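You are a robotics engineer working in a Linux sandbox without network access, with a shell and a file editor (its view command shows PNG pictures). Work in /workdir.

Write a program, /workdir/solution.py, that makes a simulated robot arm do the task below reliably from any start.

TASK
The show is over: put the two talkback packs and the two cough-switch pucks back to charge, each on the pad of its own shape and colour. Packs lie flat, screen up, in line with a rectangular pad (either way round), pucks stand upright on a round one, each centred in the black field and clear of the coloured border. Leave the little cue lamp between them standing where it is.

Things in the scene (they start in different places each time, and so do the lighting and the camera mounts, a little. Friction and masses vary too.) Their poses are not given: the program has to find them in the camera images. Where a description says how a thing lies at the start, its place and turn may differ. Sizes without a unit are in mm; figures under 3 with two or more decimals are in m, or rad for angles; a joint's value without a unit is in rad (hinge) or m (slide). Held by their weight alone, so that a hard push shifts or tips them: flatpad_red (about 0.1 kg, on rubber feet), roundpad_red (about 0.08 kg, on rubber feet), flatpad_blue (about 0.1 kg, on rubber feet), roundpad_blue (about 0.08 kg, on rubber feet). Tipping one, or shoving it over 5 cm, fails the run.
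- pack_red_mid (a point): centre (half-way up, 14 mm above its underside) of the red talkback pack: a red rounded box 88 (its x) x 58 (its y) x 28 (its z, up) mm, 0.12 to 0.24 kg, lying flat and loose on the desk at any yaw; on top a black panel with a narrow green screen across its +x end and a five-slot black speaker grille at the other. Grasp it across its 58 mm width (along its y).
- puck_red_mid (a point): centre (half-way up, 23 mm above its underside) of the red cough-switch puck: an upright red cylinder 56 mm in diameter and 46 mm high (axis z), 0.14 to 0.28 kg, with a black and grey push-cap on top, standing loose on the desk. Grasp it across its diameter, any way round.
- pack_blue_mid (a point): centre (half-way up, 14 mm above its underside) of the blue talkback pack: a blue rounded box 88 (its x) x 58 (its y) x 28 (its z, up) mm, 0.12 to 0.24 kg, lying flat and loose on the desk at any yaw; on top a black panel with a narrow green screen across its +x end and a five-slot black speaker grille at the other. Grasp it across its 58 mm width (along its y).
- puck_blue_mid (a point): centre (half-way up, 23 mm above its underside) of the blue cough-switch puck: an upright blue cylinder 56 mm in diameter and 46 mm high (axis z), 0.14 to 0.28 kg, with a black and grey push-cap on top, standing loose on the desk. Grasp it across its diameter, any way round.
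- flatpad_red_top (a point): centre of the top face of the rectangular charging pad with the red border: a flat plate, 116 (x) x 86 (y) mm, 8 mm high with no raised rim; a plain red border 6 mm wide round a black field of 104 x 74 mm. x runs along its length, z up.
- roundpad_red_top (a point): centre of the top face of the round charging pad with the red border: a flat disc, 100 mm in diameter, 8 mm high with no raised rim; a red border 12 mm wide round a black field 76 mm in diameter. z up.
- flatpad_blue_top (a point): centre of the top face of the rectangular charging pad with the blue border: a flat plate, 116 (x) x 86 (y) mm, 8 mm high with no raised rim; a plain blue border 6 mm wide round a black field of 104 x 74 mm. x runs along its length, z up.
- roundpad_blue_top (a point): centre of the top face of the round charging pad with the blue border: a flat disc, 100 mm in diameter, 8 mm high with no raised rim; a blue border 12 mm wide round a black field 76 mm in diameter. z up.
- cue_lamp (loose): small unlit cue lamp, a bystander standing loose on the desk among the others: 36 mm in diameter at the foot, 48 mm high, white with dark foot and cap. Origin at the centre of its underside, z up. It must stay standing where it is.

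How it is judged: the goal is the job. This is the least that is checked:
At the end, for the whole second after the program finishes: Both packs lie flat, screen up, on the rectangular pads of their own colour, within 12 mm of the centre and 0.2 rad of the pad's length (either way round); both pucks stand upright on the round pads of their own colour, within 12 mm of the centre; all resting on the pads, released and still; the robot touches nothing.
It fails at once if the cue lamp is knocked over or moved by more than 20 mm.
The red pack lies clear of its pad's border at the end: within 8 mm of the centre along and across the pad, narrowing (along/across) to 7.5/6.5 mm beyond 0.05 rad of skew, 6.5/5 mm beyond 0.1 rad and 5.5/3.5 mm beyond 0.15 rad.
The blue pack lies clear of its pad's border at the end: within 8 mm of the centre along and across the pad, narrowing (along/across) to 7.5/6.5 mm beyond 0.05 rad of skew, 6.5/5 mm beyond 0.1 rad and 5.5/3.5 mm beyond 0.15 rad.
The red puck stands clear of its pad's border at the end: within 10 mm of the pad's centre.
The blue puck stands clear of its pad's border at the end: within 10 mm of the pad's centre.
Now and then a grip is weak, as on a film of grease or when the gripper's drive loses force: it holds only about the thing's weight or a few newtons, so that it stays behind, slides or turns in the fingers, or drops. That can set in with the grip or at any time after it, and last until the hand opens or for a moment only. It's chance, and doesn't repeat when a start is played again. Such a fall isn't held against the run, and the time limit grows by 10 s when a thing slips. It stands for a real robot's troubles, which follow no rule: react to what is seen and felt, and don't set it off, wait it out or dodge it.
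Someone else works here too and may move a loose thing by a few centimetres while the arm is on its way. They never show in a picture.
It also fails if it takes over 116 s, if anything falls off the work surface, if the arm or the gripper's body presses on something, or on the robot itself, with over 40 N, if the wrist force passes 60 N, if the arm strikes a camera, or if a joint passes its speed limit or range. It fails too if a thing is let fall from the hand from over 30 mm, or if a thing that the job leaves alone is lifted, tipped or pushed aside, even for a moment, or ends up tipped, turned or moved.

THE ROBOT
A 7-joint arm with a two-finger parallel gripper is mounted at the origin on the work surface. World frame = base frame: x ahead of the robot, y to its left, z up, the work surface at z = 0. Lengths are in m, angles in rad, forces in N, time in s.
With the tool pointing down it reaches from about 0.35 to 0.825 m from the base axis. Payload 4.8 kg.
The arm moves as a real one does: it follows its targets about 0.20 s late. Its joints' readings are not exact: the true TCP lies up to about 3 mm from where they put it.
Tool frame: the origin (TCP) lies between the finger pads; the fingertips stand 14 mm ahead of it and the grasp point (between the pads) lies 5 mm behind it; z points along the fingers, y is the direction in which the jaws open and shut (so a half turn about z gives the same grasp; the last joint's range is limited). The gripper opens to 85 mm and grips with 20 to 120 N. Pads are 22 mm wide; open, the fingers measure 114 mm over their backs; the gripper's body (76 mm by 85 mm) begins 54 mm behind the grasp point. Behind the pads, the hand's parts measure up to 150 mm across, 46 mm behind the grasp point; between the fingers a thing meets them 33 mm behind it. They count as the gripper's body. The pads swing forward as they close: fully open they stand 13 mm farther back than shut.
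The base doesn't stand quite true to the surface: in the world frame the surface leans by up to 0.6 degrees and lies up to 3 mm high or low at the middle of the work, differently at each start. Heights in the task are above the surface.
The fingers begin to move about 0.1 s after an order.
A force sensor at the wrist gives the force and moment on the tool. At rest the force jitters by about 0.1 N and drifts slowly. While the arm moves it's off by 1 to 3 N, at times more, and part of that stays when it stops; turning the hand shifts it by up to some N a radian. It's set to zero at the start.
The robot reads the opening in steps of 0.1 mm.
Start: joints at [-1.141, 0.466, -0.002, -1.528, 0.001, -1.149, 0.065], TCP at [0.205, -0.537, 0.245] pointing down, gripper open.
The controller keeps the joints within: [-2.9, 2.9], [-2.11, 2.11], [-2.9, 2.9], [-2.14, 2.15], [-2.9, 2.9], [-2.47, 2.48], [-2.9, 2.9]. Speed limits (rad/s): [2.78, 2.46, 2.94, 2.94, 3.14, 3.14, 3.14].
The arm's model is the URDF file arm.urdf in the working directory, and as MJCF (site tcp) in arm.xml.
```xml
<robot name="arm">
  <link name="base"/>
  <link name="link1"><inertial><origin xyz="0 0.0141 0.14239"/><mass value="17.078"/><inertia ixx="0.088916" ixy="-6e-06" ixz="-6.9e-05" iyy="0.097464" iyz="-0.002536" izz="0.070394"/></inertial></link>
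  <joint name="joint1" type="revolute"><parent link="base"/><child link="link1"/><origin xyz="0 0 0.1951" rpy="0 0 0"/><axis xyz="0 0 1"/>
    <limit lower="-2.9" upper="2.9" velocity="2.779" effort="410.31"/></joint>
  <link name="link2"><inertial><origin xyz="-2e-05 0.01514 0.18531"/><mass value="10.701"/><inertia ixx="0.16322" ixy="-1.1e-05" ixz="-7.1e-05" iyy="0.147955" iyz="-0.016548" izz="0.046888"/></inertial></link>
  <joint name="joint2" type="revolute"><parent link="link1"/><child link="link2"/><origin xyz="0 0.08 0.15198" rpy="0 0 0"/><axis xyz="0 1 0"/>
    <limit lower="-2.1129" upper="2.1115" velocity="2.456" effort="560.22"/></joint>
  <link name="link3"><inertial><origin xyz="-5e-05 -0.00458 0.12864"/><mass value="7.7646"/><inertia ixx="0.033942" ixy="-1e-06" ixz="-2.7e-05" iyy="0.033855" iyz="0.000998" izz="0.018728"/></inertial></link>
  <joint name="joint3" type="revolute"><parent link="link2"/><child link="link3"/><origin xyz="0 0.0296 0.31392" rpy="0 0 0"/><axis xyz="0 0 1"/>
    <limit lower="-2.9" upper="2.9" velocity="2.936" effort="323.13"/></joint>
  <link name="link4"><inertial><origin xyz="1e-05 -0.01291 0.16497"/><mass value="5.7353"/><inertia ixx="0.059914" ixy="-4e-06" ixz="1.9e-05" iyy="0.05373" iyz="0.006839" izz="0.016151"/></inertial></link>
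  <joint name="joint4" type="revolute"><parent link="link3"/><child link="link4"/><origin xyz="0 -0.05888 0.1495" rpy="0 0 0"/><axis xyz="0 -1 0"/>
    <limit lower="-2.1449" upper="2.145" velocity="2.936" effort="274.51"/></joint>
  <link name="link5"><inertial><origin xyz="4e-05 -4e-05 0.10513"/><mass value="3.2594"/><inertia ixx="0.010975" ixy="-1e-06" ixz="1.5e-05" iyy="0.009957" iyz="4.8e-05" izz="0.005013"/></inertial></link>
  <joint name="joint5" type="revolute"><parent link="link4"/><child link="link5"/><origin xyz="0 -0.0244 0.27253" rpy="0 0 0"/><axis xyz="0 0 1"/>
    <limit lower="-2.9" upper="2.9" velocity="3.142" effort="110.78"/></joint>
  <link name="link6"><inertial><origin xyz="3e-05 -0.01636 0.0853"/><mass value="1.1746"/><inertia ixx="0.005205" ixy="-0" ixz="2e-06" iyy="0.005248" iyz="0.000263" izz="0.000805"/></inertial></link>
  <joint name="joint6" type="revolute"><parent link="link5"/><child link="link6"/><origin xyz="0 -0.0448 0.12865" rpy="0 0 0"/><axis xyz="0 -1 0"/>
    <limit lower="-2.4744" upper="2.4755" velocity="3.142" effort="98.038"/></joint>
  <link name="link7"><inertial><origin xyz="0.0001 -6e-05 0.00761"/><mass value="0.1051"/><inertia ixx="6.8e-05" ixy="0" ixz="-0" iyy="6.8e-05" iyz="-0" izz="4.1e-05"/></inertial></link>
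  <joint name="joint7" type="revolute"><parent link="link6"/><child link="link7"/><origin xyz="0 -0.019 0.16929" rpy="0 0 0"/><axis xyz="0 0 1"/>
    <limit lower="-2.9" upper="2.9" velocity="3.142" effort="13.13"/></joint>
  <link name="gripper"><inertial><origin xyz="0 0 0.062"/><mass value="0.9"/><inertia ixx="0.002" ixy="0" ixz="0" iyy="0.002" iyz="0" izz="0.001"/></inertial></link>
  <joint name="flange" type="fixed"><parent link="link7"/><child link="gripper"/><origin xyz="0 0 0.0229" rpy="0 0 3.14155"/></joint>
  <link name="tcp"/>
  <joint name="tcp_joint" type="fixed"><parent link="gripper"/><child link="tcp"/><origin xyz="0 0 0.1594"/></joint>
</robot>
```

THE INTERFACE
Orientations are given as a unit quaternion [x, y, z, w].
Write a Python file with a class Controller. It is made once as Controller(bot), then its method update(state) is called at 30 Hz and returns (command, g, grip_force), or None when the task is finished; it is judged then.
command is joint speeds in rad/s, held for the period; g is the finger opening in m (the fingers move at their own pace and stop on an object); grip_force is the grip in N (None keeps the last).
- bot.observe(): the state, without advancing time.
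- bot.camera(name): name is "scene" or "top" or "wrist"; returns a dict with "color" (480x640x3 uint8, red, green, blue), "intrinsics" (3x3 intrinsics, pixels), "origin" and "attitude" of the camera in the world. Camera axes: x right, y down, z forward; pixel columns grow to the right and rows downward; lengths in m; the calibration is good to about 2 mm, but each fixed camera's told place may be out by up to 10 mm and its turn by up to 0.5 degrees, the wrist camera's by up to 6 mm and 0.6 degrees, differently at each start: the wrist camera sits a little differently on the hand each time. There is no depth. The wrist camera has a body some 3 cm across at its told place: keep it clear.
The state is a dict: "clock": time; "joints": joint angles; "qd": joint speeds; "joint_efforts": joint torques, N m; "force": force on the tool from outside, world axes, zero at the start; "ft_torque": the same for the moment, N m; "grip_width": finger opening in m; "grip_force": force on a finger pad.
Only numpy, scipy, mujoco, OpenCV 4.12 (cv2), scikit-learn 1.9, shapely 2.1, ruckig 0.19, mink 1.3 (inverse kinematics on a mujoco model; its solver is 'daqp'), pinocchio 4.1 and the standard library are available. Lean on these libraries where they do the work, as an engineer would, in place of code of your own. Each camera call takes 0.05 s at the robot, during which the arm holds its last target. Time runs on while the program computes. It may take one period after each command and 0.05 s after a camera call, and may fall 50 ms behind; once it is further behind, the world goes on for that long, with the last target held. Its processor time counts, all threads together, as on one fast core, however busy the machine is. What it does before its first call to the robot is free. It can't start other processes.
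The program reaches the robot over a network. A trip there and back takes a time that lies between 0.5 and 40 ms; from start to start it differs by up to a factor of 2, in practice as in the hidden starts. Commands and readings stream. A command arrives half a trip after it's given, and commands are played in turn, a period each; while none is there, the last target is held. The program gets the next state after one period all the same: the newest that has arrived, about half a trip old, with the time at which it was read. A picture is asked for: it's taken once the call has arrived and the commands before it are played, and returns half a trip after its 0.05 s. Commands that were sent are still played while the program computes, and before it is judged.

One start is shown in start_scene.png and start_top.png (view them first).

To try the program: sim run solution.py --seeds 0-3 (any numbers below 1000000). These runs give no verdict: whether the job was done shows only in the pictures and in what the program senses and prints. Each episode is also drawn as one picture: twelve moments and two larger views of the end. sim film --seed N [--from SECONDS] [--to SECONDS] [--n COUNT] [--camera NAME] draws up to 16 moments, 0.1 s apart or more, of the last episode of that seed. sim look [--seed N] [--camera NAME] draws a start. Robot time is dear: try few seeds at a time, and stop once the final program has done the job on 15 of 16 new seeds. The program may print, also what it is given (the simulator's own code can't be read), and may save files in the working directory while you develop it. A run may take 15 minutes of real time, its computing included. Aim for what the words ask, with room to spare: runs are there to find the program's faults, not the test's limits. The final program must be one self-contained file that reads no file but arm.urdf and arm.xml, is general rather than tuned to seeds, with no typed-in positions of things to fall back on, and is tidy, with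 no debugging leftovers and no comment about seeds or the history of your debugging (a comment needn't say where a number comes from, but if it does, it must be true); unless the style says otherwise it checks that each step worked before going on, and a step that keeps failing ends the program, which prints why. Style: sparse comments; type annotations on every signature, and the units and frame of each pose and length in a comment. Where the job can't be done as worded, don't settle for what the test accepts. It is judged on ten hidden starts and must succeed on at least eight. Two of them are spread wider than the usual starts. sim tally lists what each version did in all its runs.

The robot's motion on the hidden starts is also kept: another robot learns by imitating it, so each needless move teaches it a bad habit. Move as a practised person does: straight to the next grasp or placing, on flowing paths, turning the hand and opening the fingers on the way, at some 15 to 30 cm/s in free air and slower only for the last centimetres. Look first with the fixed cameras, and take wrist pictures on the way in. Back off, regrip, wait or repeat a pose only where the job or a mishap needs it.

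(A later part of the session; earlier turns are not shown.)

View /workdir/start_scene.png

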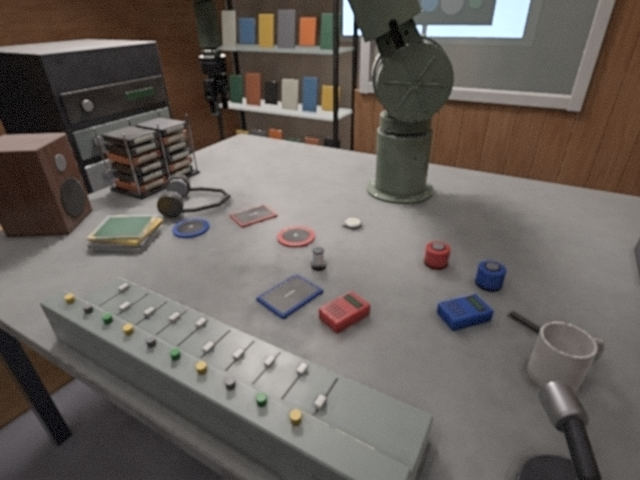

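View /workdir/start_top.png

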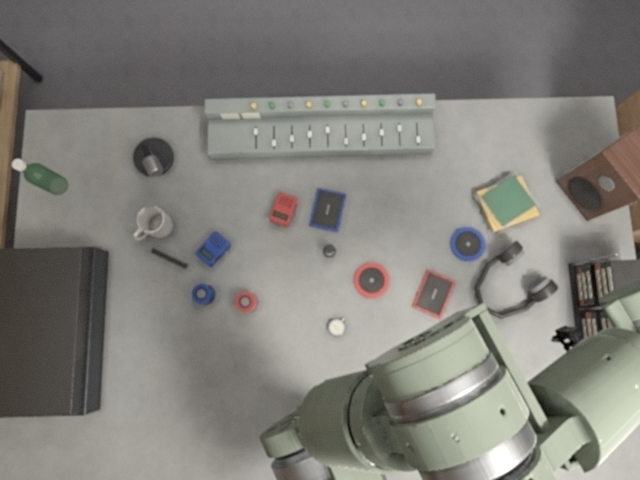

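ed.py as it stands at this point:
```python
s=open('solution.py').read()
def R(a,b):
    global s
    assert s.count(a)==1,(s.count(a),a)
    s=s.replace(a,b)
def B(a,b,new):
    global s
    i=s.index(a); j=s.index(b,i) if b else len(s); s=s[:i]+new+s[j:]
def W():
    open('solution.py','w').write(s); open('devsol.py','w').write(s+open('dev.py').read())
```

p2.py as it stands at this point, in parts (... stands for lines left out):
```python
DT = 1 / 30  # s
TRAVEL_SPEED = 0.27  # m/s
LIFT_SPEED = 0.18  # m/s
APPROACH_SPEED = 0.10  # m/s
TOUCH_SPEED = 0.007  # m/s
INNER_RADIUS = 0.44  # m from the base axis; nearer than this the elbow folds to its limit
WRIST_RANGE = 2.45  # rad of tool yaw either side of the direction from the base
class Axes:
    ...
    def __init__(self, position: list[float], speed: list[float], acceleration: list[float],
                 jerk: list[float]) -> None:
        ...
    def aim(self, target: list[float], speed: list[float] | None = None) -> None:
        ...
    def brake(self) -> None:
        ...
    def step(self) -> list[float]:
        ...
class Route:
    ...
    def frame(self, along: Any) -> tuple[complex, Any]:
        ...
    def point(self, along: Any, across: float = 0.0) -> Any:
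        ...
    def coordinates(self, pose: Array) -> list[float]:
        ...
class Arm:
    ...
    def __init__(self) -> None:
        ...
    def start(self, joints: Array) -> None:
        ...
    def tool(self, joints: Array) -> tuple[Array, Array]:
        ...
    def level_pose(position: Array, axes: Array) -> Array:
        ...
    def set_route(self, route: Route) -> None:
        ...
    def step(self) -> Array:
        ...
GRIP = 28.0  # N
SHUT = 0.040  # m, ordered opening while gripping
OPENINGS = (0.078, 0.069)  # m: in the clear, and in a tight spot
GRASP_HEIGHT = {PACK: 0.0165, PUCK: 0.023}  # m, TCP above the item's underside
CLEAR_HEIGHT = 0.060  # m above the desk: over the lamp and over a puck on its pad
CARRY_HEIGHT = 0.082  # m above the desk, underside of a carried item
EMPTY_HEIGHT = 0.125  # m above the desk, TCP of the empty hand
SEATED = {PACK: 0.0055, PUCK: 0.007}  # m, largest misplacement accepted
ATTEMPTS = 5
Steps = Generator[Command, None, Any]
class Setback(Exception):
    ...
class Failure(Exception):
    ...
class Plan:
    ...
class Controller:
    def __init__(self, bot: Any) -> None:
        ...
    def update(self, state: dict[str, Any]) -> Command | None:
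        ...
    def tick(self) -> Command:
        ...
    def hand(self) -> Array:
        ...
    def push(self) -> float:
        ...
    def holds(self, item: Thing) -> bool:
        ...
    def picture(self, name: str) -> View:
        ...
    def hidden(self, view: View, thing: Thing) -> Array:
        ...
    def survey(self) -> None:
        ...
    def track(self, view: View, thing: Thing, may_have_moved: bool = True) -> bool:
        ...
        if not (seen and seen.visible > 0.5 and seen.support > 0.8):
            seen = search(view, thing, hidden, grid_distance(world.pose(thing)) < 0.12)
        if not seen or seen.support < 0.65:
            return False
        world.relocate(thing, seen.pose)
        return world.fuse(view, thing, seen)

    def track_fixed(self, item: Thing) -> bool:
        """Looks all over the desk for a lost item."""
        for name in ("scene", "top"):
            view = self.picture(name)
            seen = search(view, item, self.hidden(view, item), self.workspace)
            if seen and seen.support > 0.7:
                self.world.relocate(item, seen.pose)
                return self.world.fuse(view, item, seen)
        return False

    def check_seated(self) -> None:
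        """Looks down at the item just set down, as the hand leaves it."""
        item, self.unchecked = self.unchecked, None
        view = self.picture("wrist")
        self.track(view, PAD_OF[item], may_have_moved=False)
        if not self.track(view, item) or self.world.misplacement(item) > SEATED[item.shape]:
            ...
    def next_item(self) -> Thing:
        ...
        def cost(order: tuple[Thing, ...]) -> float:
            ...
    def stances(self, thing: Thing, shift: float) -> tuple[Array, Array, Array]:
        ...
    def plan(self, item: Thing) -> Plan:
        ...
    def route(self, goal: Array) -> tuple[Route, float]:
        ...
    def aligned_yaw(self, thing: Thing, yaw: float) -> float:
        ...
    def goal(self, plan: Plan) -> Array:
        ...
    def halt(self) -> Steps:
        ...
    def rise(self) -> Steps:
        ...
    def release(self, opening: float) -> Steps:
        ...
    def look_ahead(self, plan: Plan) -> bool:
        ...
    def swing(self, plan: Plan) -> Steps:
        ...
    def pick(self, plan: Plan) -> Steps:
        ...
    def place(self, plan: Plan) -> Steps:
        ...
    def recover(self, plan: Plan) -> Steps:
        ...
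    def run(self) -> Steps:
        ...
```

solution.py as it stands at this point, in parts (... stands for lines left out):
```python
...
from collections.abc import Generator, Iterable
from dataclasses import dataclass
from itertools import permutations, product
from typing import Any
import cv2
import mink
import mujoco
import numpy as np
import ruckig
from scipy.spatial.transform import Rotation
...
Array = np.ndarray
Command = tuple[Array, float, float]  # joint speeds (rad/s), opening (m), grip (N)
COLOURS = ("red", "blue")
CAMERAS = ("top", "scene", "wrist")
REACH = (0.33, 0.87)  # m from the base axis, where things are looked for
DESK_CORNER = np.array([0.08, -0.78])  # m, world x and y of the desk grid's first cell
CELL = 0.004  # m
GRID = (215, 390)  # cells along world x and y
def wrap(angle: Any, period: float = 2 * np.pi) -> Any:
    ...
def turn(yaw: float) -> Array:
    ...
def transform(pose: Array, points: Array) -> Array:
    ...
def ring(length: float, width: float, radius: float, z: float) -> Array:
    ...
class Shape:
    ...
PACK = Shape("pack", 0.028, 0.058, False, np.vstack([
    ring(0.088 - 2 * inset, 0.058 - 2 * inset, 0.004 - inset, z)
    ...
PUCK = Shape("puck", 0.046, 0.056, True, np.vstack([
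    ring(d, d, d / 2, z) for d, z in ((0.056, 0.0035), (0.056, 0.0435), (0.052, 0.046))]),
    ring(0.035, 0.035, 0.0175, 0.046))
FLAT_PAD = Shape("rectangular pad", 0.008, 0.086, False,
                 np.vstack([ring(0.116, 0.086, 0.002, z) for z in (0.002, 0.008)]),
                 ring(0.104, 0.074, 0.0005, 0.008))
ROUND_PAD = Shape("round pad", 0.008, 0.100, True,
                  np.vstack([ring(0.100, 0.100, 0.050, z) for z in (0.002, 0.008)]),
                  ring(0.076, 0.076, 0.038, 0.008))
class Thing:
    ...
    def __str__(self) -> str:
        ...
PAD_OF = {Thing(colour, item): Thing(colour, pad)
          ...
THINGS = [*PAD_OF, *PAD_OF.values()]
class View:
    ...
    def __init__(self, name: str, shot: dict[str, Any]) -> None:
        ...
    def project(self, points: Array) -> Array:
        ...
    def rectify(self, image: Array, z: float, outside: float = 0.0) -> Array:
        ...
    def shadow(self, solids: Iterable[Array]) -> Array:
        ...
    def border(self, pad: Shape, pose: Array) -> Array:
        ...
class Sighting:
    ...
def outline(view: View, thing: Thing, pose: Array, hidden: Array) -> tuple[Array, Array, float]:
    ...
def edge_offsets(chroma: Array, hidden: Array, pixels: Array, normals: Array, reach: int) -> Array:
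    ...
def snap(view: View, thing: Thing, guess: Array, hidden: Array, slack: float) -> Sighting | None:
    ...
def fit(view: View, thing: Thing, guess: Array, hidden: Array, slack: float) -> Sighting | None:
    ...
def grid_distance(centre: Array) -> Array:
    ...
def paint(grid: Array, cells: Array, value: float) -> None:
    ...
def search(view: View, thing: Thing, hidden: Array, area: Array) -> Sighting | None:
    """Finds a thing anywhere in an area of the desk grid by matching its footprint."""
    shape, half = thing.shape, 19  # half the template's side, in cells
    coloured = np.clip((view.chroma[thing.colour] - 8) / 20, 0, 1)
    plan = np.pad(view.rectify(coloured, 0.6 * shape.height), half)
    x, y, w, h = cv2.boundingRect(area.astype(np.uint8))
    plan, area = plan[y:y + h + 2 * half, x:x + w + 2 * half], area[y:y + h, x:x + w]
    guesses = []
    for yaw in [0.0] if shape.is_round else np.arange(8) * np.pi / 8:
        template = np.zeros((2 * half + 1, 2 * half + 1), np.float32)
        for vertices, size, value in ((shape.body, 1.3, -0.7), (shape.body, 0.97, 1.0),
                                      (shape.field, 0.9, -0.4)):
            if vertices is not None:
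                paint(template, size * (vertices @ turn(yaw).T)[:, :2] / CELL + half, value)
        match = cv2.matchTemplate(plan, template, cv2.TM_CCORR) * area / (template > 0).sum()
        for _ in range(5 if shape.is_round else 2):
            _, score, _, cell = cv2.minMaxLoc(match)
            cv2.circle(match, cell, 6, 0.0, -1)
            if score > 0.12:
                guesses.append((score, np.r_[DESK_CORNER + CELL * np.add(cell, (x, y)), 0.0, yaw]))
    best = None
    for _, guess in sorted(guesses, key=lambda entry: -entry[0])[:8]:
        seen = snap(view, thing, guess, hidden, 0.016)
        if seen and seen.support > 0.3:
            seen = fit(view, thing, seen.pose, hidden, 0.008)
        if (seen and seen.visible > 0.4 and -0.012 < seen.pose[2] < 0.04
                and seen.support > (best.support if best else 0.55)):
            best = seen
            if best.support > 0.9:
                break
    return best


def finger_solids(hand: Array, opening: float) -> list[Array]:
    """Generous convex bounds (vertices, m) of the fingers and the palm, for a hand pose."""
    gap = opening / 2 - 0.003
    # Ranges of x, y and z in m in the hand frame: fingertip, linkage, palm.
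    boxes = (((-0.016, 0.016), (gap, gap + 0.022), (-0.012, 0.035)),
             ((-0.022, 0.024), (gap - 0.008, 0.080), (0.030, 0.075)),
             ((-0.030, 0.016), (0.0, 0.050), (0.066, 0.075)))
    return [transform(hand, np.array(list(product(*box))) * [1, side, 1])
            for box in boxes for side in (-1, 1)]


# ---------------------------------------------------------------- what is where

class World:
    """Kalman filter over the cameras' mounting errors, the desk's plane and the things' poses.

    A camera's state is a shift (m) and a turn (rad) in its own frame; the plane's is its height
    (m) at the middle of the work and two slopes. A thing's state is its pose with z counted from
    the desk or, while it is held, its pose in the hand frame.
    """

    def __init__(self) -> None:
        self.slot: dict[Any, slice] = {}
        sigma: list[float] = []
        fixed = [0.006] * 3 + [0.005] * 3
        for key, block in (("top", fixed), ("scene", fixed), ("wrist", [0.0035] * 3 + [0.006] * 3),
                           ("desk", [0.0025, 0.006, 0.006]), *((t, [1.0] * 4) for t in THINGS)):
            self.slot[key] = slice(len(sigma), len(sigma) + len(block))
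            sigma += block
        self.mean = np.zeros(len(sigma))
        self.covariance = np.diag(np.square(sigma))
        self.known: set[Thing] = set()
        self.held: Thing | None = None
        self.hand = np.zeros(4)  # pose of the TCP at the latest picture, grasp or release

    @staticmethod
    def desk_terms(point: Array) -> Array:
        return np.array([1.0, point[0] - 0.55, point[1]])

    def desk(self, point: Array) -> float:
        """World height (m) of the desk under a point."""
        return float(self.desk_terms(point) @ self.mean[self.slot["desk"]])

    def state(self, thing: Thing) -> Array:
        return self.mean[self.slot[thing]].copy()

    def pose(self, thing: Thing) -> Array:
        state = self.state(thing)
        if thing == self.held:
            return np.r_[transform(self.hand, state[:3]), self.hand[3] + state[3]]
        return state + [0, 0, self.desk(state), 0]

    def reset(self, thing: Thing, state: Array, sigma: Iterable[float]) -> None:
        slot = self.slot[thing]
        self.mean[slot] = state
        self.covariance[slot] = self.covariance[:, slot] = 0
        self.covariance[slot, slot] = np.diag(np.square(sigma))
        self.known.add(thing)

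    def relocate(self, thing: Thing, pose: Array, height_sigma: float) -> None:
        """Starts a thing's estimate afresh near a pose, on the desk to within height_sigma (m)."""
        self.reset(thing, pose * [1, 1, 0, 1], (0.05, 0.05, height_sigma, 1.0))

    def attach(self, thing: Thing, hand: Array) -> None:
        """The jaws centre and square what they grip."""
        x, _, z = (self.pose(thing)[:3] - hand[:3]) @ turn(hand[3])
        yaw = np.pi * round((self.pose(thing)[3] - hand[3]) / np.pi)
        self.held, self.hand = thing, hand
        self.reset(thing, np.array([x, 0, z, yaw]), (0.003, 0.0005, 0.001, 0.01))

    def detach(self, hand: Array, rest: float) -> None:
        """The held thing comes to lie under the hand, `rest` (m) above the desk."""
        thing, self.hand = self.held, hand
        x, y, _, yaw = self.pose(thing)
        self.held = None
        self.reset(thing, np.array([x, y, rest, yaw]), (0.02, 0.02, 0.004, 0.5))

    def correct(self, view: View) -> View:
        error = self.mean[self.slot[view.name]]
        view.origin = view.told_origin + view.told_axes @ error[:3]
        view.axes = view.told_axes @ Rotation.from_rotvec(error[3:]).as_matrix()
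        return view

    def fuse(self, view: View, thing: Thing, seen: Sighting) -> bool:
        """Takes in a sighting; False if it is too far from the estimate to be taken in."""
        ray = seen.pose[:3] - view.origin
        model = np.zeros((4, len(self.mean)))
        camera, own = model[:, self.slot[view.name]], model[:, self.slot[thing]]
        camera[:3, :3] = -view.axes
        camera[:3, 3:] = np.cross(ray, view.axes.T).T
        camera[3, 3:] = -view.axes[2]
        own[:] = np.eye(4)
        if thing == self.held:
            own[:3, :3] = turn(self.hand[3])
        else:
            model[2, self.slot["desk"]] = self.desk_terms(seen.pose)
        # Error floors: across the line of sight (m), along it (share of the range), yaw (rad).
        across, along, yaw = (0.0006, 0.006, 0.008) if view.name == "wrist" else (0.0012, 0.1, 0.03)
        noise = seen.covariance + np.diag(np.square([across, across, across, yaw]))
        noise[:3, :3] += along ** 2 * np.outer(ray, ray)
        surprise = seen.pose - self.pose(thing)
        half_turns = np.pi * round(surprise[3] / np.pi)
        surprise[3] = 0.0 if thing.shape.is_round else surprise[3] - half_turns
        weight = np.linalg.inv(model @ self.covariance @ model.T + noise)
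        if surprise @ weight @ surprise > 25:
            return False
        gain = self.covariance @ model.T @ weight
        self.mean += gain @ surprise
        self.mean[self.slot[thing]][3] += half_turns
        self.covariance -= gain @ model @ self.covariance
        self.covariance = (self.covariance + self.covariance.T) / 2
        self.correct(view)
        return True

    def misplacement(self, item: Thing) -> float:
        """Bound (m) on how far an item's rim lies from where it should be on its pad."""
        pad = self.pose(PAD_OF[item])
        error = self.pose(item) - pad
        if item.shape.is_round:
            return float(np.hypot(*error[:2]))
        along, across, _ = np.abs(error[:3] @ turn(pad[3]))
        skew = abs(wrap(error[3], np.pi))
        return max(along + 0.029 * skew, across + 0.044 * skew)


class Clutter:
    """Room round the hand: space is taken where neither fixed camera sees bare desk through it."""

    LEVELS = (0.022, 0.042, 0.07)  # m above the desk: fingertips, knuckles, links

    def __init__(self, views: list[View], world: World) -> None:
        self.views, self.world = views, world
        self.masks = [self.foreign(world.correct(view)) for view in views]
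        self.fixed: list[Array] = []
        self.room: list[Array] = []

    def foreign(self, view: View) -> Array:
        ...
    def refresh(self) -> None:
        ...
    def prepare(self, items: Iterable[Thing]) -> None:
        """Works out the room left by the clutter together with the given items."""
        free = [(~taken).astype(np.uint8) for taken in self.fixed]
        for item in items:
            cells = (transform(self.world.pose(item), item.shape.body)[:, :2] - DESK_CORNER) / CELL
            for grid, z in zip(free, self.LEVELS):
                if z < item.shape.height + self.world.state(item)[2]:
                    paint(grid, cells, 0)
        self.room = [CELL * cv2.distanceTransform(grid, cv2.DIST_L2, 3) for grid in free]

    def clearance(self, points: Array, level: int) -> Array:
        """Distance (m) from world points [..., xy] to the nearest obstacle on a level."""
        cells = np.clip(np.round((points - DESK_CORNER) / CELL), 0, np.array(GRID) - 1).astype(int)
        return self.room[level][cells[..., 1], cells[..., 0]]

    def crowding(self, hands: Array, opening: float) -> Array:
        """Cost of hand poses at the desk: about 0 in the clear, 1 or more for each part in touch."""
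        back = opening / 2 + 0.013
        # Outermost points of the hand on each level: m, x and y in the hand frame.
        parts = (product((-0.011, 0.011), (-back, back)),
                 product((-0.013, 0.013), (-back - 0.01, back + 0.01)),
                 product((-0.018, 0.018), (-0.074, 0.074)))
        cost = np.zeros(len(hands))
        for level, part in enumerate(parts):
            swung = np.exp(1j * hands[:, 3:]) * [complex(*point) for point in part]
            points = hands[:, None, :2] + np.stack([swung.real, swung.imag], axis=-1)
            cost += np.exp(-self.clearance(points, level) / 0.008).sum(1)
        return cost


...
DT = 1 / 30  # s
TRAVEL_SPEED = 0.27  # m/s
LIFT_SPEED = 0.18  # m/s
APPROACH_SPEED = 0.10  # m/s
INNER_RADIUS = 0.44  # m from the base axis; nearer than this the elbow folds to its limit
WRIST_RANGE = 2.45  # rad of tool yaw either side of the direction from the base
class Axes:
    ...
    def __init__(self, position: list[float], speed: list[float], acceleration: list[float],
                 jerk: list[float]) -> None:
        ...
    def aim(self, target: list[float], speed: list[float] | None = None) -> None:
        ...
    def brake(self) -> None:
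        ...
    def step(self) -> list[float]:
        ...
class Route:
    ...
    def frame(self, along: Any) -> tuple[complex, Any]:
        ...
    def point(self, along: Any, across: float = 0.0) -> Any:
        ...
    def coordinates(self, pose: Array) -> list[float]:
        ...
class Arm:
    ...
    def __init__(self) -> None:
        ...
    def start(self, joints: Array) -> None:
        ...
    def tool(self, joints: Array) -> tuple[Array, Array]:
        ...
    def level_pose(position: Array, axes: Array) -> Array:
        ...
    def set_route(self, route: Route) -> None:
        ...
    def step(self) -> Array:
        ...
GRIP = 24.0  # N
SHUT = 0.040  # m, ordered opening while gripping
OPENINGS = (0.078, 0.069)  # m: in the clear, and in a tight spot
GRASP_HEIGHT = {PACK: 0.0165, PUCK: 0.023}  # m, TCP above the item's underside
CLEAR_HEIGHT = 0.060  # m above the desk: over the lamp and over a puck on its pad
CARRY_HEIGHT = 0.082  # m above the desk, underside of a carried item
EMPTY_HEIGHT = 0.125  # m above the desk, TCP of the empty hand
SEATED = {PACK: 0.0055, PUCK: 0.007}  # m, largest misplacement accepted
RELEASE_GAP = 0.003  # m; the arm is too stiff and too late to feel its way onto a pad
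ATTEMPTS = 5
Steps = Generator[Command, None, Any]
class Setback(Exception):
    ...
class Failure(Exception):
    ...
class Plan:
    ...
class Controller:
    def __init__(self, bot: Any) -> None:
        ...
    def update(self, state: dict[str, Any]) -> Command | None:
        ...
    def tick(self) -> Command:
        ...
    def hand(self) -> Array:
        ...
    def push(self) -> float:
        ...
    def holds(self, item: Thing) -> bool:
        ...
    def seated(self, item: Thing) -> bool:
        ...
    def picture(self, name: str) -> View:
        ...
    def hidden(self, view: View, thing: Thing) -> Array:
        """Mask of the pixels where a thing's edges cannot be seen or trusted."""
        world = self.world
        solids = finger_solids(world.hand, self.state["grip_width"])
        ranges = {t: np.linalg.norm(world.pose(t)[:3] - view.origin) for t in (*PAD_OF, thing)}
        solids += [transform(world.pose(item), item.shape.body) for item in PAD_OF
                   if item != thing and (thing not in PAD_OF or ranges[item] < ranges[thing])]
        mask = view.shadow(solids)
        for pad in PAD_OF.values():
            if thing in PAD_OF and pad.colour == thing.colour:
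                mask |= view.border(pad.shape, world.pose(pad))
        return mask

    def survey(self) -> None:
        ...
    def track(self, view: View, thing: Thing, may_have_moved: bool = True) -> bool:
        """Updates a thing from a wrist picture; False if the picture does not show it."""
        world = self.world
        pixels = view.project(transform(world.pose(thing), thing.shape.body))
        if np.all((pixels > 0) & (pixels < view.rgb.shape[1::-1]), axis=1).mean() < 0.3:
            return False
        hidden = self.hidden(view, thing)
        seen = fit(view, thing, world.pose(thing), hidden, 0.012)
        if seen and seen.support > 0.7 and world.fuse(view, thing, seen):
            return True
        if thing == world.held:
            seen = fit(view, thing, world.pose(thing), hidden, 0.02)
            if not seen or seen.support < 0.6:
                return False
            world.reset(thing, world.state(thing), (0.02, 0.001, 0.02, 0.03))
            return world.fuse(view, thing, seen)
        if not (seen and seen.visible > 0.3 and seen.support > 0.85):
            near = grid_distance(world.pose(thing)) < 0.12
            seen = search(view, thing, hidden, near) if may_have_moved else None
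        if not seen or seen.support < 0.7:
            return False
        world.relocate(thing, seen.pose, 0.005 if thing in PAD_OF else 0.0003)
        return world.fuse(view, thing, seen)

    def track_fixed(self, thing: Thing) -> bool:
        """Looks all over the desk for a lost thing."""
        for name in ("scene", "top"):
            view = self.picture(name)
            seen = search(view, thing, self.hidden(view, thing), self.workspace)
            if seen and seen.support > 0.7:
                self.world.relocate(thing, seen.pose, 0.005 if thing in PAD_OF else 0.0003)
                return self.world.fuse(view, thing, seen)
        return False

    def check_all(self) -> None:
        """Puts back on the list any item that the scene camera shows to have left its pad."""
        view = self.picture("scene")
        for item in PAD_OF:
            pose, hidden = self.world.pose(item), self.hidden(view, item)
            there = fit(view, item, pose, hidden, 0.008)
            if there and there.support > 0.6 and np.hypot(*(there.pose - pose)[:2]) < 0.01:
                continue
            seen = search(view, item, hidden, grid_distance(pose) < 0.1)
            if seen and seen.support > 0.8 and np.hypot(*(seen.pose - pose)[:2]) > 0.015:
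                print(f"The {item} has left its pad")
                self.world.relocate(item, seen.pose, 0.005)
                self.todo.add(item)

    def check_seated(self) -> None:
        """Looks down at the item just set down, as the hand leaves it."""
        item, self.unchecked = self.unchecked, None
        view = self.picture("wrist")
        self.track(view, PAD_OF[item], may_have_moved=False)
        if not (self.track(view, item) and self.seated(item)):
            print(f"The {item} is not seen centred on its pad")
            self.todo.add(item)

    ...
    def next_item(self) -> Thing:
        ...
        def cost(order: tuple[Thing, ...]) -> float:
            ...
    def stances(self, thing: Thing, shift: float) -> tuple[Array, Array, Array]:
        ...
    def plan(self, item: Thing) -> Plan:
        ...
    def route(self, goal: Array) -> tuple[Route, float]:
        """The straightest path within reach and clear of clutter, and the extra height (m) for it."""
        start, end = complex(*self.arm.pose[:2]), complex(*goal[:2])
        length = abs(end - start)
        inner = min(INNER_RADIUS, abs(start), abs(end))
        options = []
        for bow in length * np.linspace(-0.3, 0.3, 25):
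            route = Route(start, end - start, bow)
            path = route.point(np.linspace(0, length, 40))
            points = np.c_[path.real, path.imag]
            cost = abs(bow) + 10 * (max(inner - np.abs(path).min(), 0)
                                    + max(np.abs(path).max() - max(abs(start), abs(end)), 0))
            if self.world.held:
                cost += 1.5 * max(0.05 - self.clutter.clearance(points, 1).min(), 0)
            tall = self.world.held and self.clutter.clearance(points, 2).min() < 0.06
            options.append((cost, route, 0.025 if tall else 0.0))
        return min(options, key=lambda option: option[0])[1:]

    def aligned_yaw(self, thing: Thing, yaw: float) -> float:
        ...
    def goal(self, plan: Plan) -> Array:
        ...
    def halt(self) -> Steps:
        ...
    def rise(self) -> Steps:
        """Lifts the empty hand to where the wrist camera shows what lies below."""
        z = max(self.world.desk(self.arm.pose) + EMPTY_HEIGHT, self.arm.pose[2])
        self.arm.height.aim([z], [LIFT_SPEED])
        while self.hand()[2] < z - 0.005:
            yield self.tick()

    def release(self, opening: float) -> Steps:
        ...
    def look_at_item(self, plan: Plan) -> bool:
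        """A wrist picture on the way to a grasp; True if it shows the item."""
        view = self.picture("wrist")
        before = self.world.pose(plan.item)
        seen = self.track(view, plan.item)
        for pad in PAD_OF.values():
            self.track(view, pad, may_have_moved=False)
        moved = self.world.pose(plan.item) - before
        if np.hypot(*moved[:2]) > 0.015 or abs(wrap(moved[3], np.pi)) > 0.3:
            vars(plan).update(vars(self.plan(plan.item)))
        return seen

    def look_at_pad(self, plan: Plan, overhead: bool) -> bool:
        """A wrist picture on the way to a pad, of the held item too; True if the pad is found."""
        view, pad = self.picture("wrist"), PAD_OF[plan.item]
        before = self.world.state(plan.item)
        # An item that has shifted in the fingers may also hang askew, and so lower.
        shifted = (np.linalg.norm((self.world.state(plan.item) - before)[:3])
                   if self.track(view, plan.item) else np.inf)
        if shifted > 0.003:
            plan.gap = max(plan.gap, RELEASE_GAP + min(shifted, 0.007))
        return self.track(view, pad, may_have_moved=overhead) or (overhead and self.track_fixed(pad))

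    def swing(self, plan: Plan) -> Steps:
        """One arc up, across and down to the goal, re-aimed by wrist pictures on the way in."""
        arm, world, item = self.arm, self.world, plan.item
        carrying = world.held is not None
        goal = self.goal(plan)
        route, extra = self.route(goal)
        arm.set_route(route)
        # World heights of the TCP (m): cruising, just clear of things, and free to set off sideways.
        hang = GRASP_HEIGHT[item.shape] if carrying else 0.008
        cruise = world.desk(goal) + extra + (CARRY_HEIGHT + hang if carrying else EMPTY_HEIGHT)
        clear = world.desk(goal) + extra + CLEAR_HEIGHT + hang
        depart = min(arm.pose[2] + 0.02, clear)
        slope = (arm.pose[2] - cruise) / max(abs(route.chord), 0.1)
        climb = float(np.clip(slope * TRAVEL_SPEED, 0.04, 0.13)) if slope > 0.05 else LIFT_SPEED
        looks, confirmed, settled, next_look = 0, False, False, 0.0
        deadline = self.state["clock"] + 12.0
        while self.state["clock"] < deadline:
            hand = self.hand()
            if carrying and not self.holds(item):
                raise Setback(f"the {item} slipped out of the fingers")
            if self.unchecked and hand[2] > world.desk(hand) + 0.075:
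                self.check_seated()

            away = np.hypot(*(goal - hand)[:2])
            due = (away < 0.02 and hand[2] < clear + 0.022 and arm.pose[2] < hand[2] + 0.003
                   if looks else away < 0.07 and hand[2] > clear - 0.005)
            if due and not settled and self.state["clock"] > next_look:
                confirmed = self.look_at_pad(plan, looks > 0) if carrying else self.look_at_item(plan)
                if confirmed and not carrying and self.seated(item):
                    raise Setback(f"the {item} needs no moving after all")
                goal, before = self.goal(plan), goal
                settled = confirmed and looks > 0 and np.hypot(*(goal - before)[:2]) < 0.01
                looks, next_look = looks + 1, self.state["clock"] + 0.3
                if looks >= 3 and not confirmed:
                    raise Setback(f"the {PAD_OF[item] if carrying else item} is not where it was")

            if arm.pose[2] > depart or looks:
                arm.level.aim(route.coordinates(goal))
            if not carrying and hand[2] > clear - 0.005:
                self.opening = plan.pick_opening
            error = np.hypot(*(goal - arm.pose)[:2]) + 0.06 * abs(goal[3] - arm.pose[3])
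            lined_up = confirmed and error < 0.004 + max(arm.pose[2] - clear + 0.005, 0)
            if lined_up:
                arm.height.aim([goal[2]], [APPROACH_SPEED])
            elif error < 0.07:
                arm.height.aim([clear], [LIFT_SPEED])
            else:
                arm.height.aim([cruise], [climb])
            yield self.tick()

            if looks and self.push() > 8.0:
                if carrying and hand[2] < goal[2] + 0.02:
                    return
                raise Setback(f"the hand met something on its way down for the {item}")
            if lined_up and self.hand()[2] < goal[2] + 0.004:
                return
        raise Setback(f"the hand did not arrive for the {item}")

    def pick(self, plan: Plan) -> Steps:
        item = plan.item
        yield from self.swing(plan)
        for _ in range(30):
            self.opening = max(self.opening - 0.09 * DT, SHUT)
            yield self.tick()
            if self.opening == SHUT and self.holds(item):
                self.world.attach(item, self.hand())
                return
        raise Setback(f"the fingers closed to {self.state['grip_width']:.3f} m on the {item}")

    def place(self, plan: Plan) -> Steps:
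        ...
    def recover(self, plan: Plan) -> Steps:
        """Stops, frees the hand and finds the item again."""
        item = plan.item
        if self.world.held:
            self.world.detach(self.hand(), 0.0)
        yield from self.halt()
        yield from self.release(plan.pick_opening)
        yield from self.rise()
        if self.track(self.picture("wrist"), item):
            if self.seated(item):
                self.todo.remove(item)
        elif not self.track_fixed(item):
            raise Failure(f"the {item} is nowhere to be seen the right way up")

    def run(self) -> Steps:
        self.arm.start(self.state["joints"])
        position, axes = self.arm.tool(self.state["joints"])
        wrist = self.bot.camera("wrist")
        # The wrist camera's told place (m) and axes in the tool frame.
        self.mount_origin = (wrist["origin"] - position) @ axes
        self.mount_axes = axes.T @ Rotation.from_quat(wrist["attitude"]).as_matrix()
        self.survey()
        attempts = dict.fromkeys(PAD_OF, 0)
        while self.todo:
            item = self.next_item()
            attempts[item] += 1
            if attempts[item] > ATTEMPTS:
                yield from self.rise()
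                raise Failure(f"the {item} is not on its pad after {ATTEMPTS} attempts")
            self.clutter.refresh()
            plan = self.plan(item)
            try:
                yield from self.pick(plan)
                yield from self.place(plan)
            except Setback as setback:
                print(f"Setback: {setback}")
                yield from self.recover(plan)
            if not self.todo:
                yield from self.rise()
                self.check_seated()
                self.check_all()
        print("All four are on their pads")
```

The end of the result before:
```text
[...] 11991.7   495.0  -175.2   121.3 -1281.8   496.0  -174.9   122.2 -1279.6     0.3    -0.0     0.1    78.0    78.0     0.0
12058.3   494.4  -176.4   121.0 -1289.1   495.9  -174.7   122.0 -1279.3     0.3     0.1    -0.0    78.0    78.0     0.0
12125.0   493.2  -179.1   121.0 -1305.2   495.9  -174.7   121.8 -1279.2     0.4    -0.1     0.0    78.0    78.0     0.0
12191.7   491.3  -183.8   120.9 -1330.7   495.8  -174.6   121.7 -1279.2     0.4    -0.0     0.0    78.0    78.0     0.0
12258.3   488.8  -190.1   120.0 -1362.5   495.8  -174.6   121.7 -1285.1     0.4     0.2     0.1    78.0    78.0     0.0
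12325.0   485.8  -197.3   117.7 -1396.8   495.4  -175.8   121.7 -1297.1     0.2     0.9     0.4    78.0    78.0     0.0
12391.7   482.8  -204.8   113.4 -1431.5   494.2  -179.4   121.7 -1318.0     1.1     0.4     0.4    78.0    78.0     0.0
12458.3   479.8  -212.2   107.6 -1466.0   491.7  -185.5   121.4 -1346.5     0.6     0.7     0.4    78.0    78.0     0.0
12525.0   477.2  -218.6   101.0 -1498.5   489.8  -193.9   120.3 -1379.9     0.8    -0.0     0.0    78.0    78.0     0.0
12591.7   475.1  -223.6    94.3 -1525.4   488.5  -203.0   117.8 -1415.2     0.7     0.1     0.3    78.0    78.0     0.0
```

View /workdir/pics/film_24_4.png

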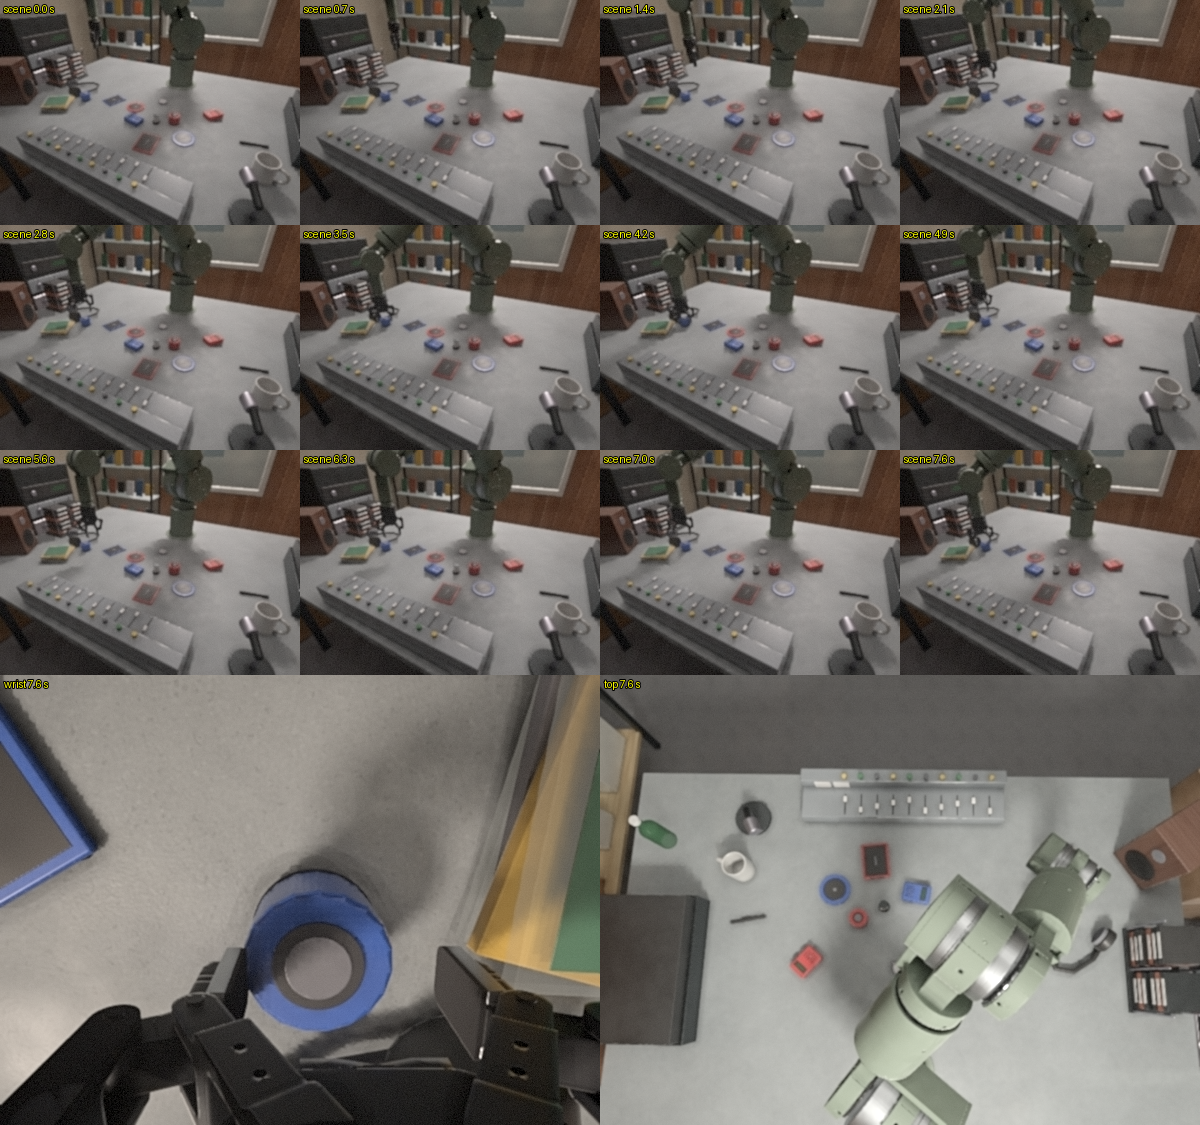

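```bash
cd /workdir; python - <<'E'
from ed import *
R("        self.room = [CELL * cv2.distanceTransform(grid, cv2.DIST_L2, 3) for grid in free]",
"""        self.room = [CELL * (cv2.distanceTransform(grid, cv2.DIST_L2, 3)
                             - cv2.distanceTransform(1 - grid, cv2.DIST_L2, 3)) for grid in free]""")
R("Distance (m) from world points [..., xy] to the nearest obstacle on a level.","Distance (m) from world points [..., xy] to the obstacles on a level; negative inside.")
R("product((-0.018, 0.018), (-0.074, 0.074))","product((-0.018, 0.018), (-0.074, -0.05, 0.05, 0.074))")
R("            cost += np.exp(-self.clearance(points, level) / 0.008).sum(1)","            cost += self.TRUST[level] * np.exp(-self.clearance(points, level) / 0.008).sum(1)")
R("knuckles, links\n","knuckles, links\n    TRUST = (1.0, 0.6, 0.2)  # the higher the level, the more the map overstates the clutter\n")
R("    def attach(",'''    def loosen(self, item: Thing) -> None:
        """Allows for an item having been moved, so that this is not put down to the cameras."""
        slot = self.slot[item]
        self.covariance[slot, slot] += np.diag(np.square([0.03, 0.03, 0.0, 0.3]))

    def attach(''')
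R("        seen = self.track(view, plan.item)\n        for pad in PAD_OF.values():\n            self.track(view, pad, may_have_moved=False)\n",
  "        for pad in PAD_OF.values():\n            self.track(view, pad, may_have_moved=False)\n        seen = self.track(view, plan.item)\n")
R("        item = plan.item\n        yield from self.swing(plan)","        item = plan.item\n        self.world.loosen(item)\n        yield from self.swing(plan)")
R("hidden, 0.012)\n        if seen and seen.support > 0.7 and","hidden, 0.016)\n        if seen and seen.support > (0.7 if thing in PAD_OF else 0.8) and")
R("seen.visible > 0.4 and -0.012","seen.visible > 0.3 and -0.012")
R("        return self.track(view, pad, may_have_moved=overhead) or (overhead and self.track_fixed(pad))",
"""        for other in PAD_OF.values():
            if other != pad:
                self.track(view, other, may_have_moved=False)
        return self.track(view, pad, may_have_moved=overhead)""")
R("                confirmed = self.look_at_pad(plan, looks > 0) if carrying else self.look_at_item(plan)\n",
"""                # A pad that stays hidden behind the item is checked once the item is down.
                confirmed = ((self.look_at_pad(plan, looks > 0) or looks > 0) if carrying
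                             else self.look_at_item(plan))
""")
R("{PAD_OF[item] if carrying else item}","{item}")
R("self.track(view, PAD_OF[item], may_have_moved=False)","self.track(view, PAD_OF[item])")
B("    def track_fixed","    def check_all",'''    def track_fixed(self, item: Thing) -> bool:
        """Looks all over the desk for a lost item."""
        for name in ("scene", "top"):
            view = self.picture(name)
            seen = search(view, item, self.hidden(view, item), self.workspace)
            if seen and seen.support > 0.7:
                self.world.relocate(item, seen.pose, 0.005)
                return self.world.fuse(view, item, seen)
        return False

''')
R('''        if self.world.held:
            self.world.detach(self.hand(), 0.0)
        yield from self.halt()
        yield from self.release(plan.pick_opening)
        yield from self.rise()
''','''        if self.world.held and not self.holds(item):
            self.world.detach(self.hand(), 0.0)
        if not self.world.held:
            self.opening = max(self.opening, plan.pick_opening)
        yield from self.halt()
        yield from self.rise()
        if self.world.held:
            return
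''')
R("Stops, frees the hand and finds the item again.","Stops, backs off upwards and, unless the item is still held, finds it again.")
R("Lifts the empty hand","Lifts the hand")
B("            item = self.next_item()","            except Setback",'''            item = self.world.held or self.next_item()
            attempts[item] += 1
            if attempts[item] > ATTEMPTS:
                yield from self.rise()
                raise Failure(f"the {item} is not on its pad after {ATTEMPTS} attempts")
            try:
                if not self.world.held:
                    self.clutter.refresh()
                    plan = self.plan(item)
                    yield from self.pick(plan)
                yield from self.place(plan)
''')
W()
E
cat > t4.py <<'E'
from solution import *
import pickle,time,glob,sys
out=[]
for f in sorted(glob.glob(sys.argv[1])):
    d=pickle.load(open(f,'rb'))
    class Bot:
        def camera(s,n): return d[n]
    c=Controller(Bot()); c.state=d['st']; c.arm.start(d['st']['joints']); t0=time.process_time()
    try: c.survey()
    except Failure as e: print(f,e); continue
    t0=time.process_time()-t0; c.clutter.refresh(); w=c.world; v=c.clutter.views[0]; line=''
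    while c.todo:
        it=c.next_item(); p=c.plan(it)
        for t,y,o in ((it,p.pick_yaw,p.pick_opening),(PAD_OF[it],p.place_yaw,p.place_opening)):
            h=np.r_[w.pose(t)[:3]+turn(y)@[p.shift,0,0],y]; cost=c.clutter.crowding(h[None],o)[0]
            u=v.project(h[None,:3])[0]; K=4; im=cv2.warpAffine(d['top']['color'],np.c_[np.eye(2)*K,190-K*u],(380,380),flags=cv2.INTER_CUBIC)
            for lv,(z,hx,hy,col) in enumerate(((.022,.011,o/2+.013,(0,255,0)),(.042,.013,o/2+.023,(255,255,0)),(.07,.018,.074,(255,0,255)))):
                for sd in(1,-1): cv2.polylines(im,[((v.project(transform(h,np.array([[hx,sd*o/2,z],[hx,sd*hy,z],[-hx,sd*hy,z],[-hx,sd*o/2,z]])))-u)*K+190).astype(np.int32)],True,col,2)
                for k in cv2.findContours(c.clutter.fixed[lv].astype(np.uint8),1,1)[0]:
                    cv2.polylines(im,[((v.project(np.c_[k[:,0]*CELL+DESK_CORNER,np.full(len(k),z)])-u)*K+190).astype(np.int32)],True,col,1)
            cv2.putText(im,f'{f[5:-4]} {cost:.2f} {p.shift} {o}',(3,18),0,.6,(255,255,255),2); out.append((cost+40*abs(p.shift),im)); line+=f' {y:.1f}'
        w.mean[w.slot[it]]=w.state(PAD_OF[it])+[0,0,.008,0]; c.arm.pose=h; c.todo.remove(it)
    print(f,round(t0,2),line)
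out=[i for _,i in sorted(out,key=lambda a:-a[0])][:20]
cv2.imwrite('m.png',np.vstack([np.hstack(out[i:i+5]) for i in (0,5,10,15)])[...,::-1])
E
OMP_NUM_THREADS=1 python t4.py 'data/s[0-9]*.pkl'
```

View /workdir/m.png

```text
data/s0.pkl 0.32  -1.4 -0.3 -0.3 -0.2 1.1 1.0 1.5 0.3
data/s1.pkl 0.33  -0.1 -0.1 -1.0 -0.2 1.3 0.5 1.4 1.3
data/s10.pkl 0.29  -1.3 -1.3 -1.3 -1.3 0.4 0.5 1.9 0.4
data/s11.pkl 0.3  -0.5 -0.0 0.1 0.1 0.0 0.0 -0.1 -1.4
data/s2.pkl 0.31  0.6 0.5 -0.9 -0.2 1.2 -0.2 -0.2 -0.2
data/s3.pkl 0.28  -0.4 -0.1 -0.1 -0.1 -1.4 0.1 0.1 0.1
data/s4.pkl 0.28  -1.1 -1.1 0.9 -0.1 -0.1 -0.1 -0.8 -0.0
data/s5.pkl 0.24  -1.8 -1.6 -1.6 -0.4 -0.4 -0.4 -1.1 -0.4
data/s6.pkl 0.29  -1.4 -1.4 -0.7 0.1 0.1 0.1 1.4 -0.4
data/s7.pkl 0.27  -1.1 -1.1 0.2 -0.5 0.2 0.5 0.5 -0.9
data/s8.pkl 0.34  -0.5 -0.2 -0.2 -0.2 -0.2 -0.2 -1.2 0.1
data/s9.pkl 0.31  -0.5 0.5 1.5 1.5 1.3 0.2 -1.1 -1.1
```

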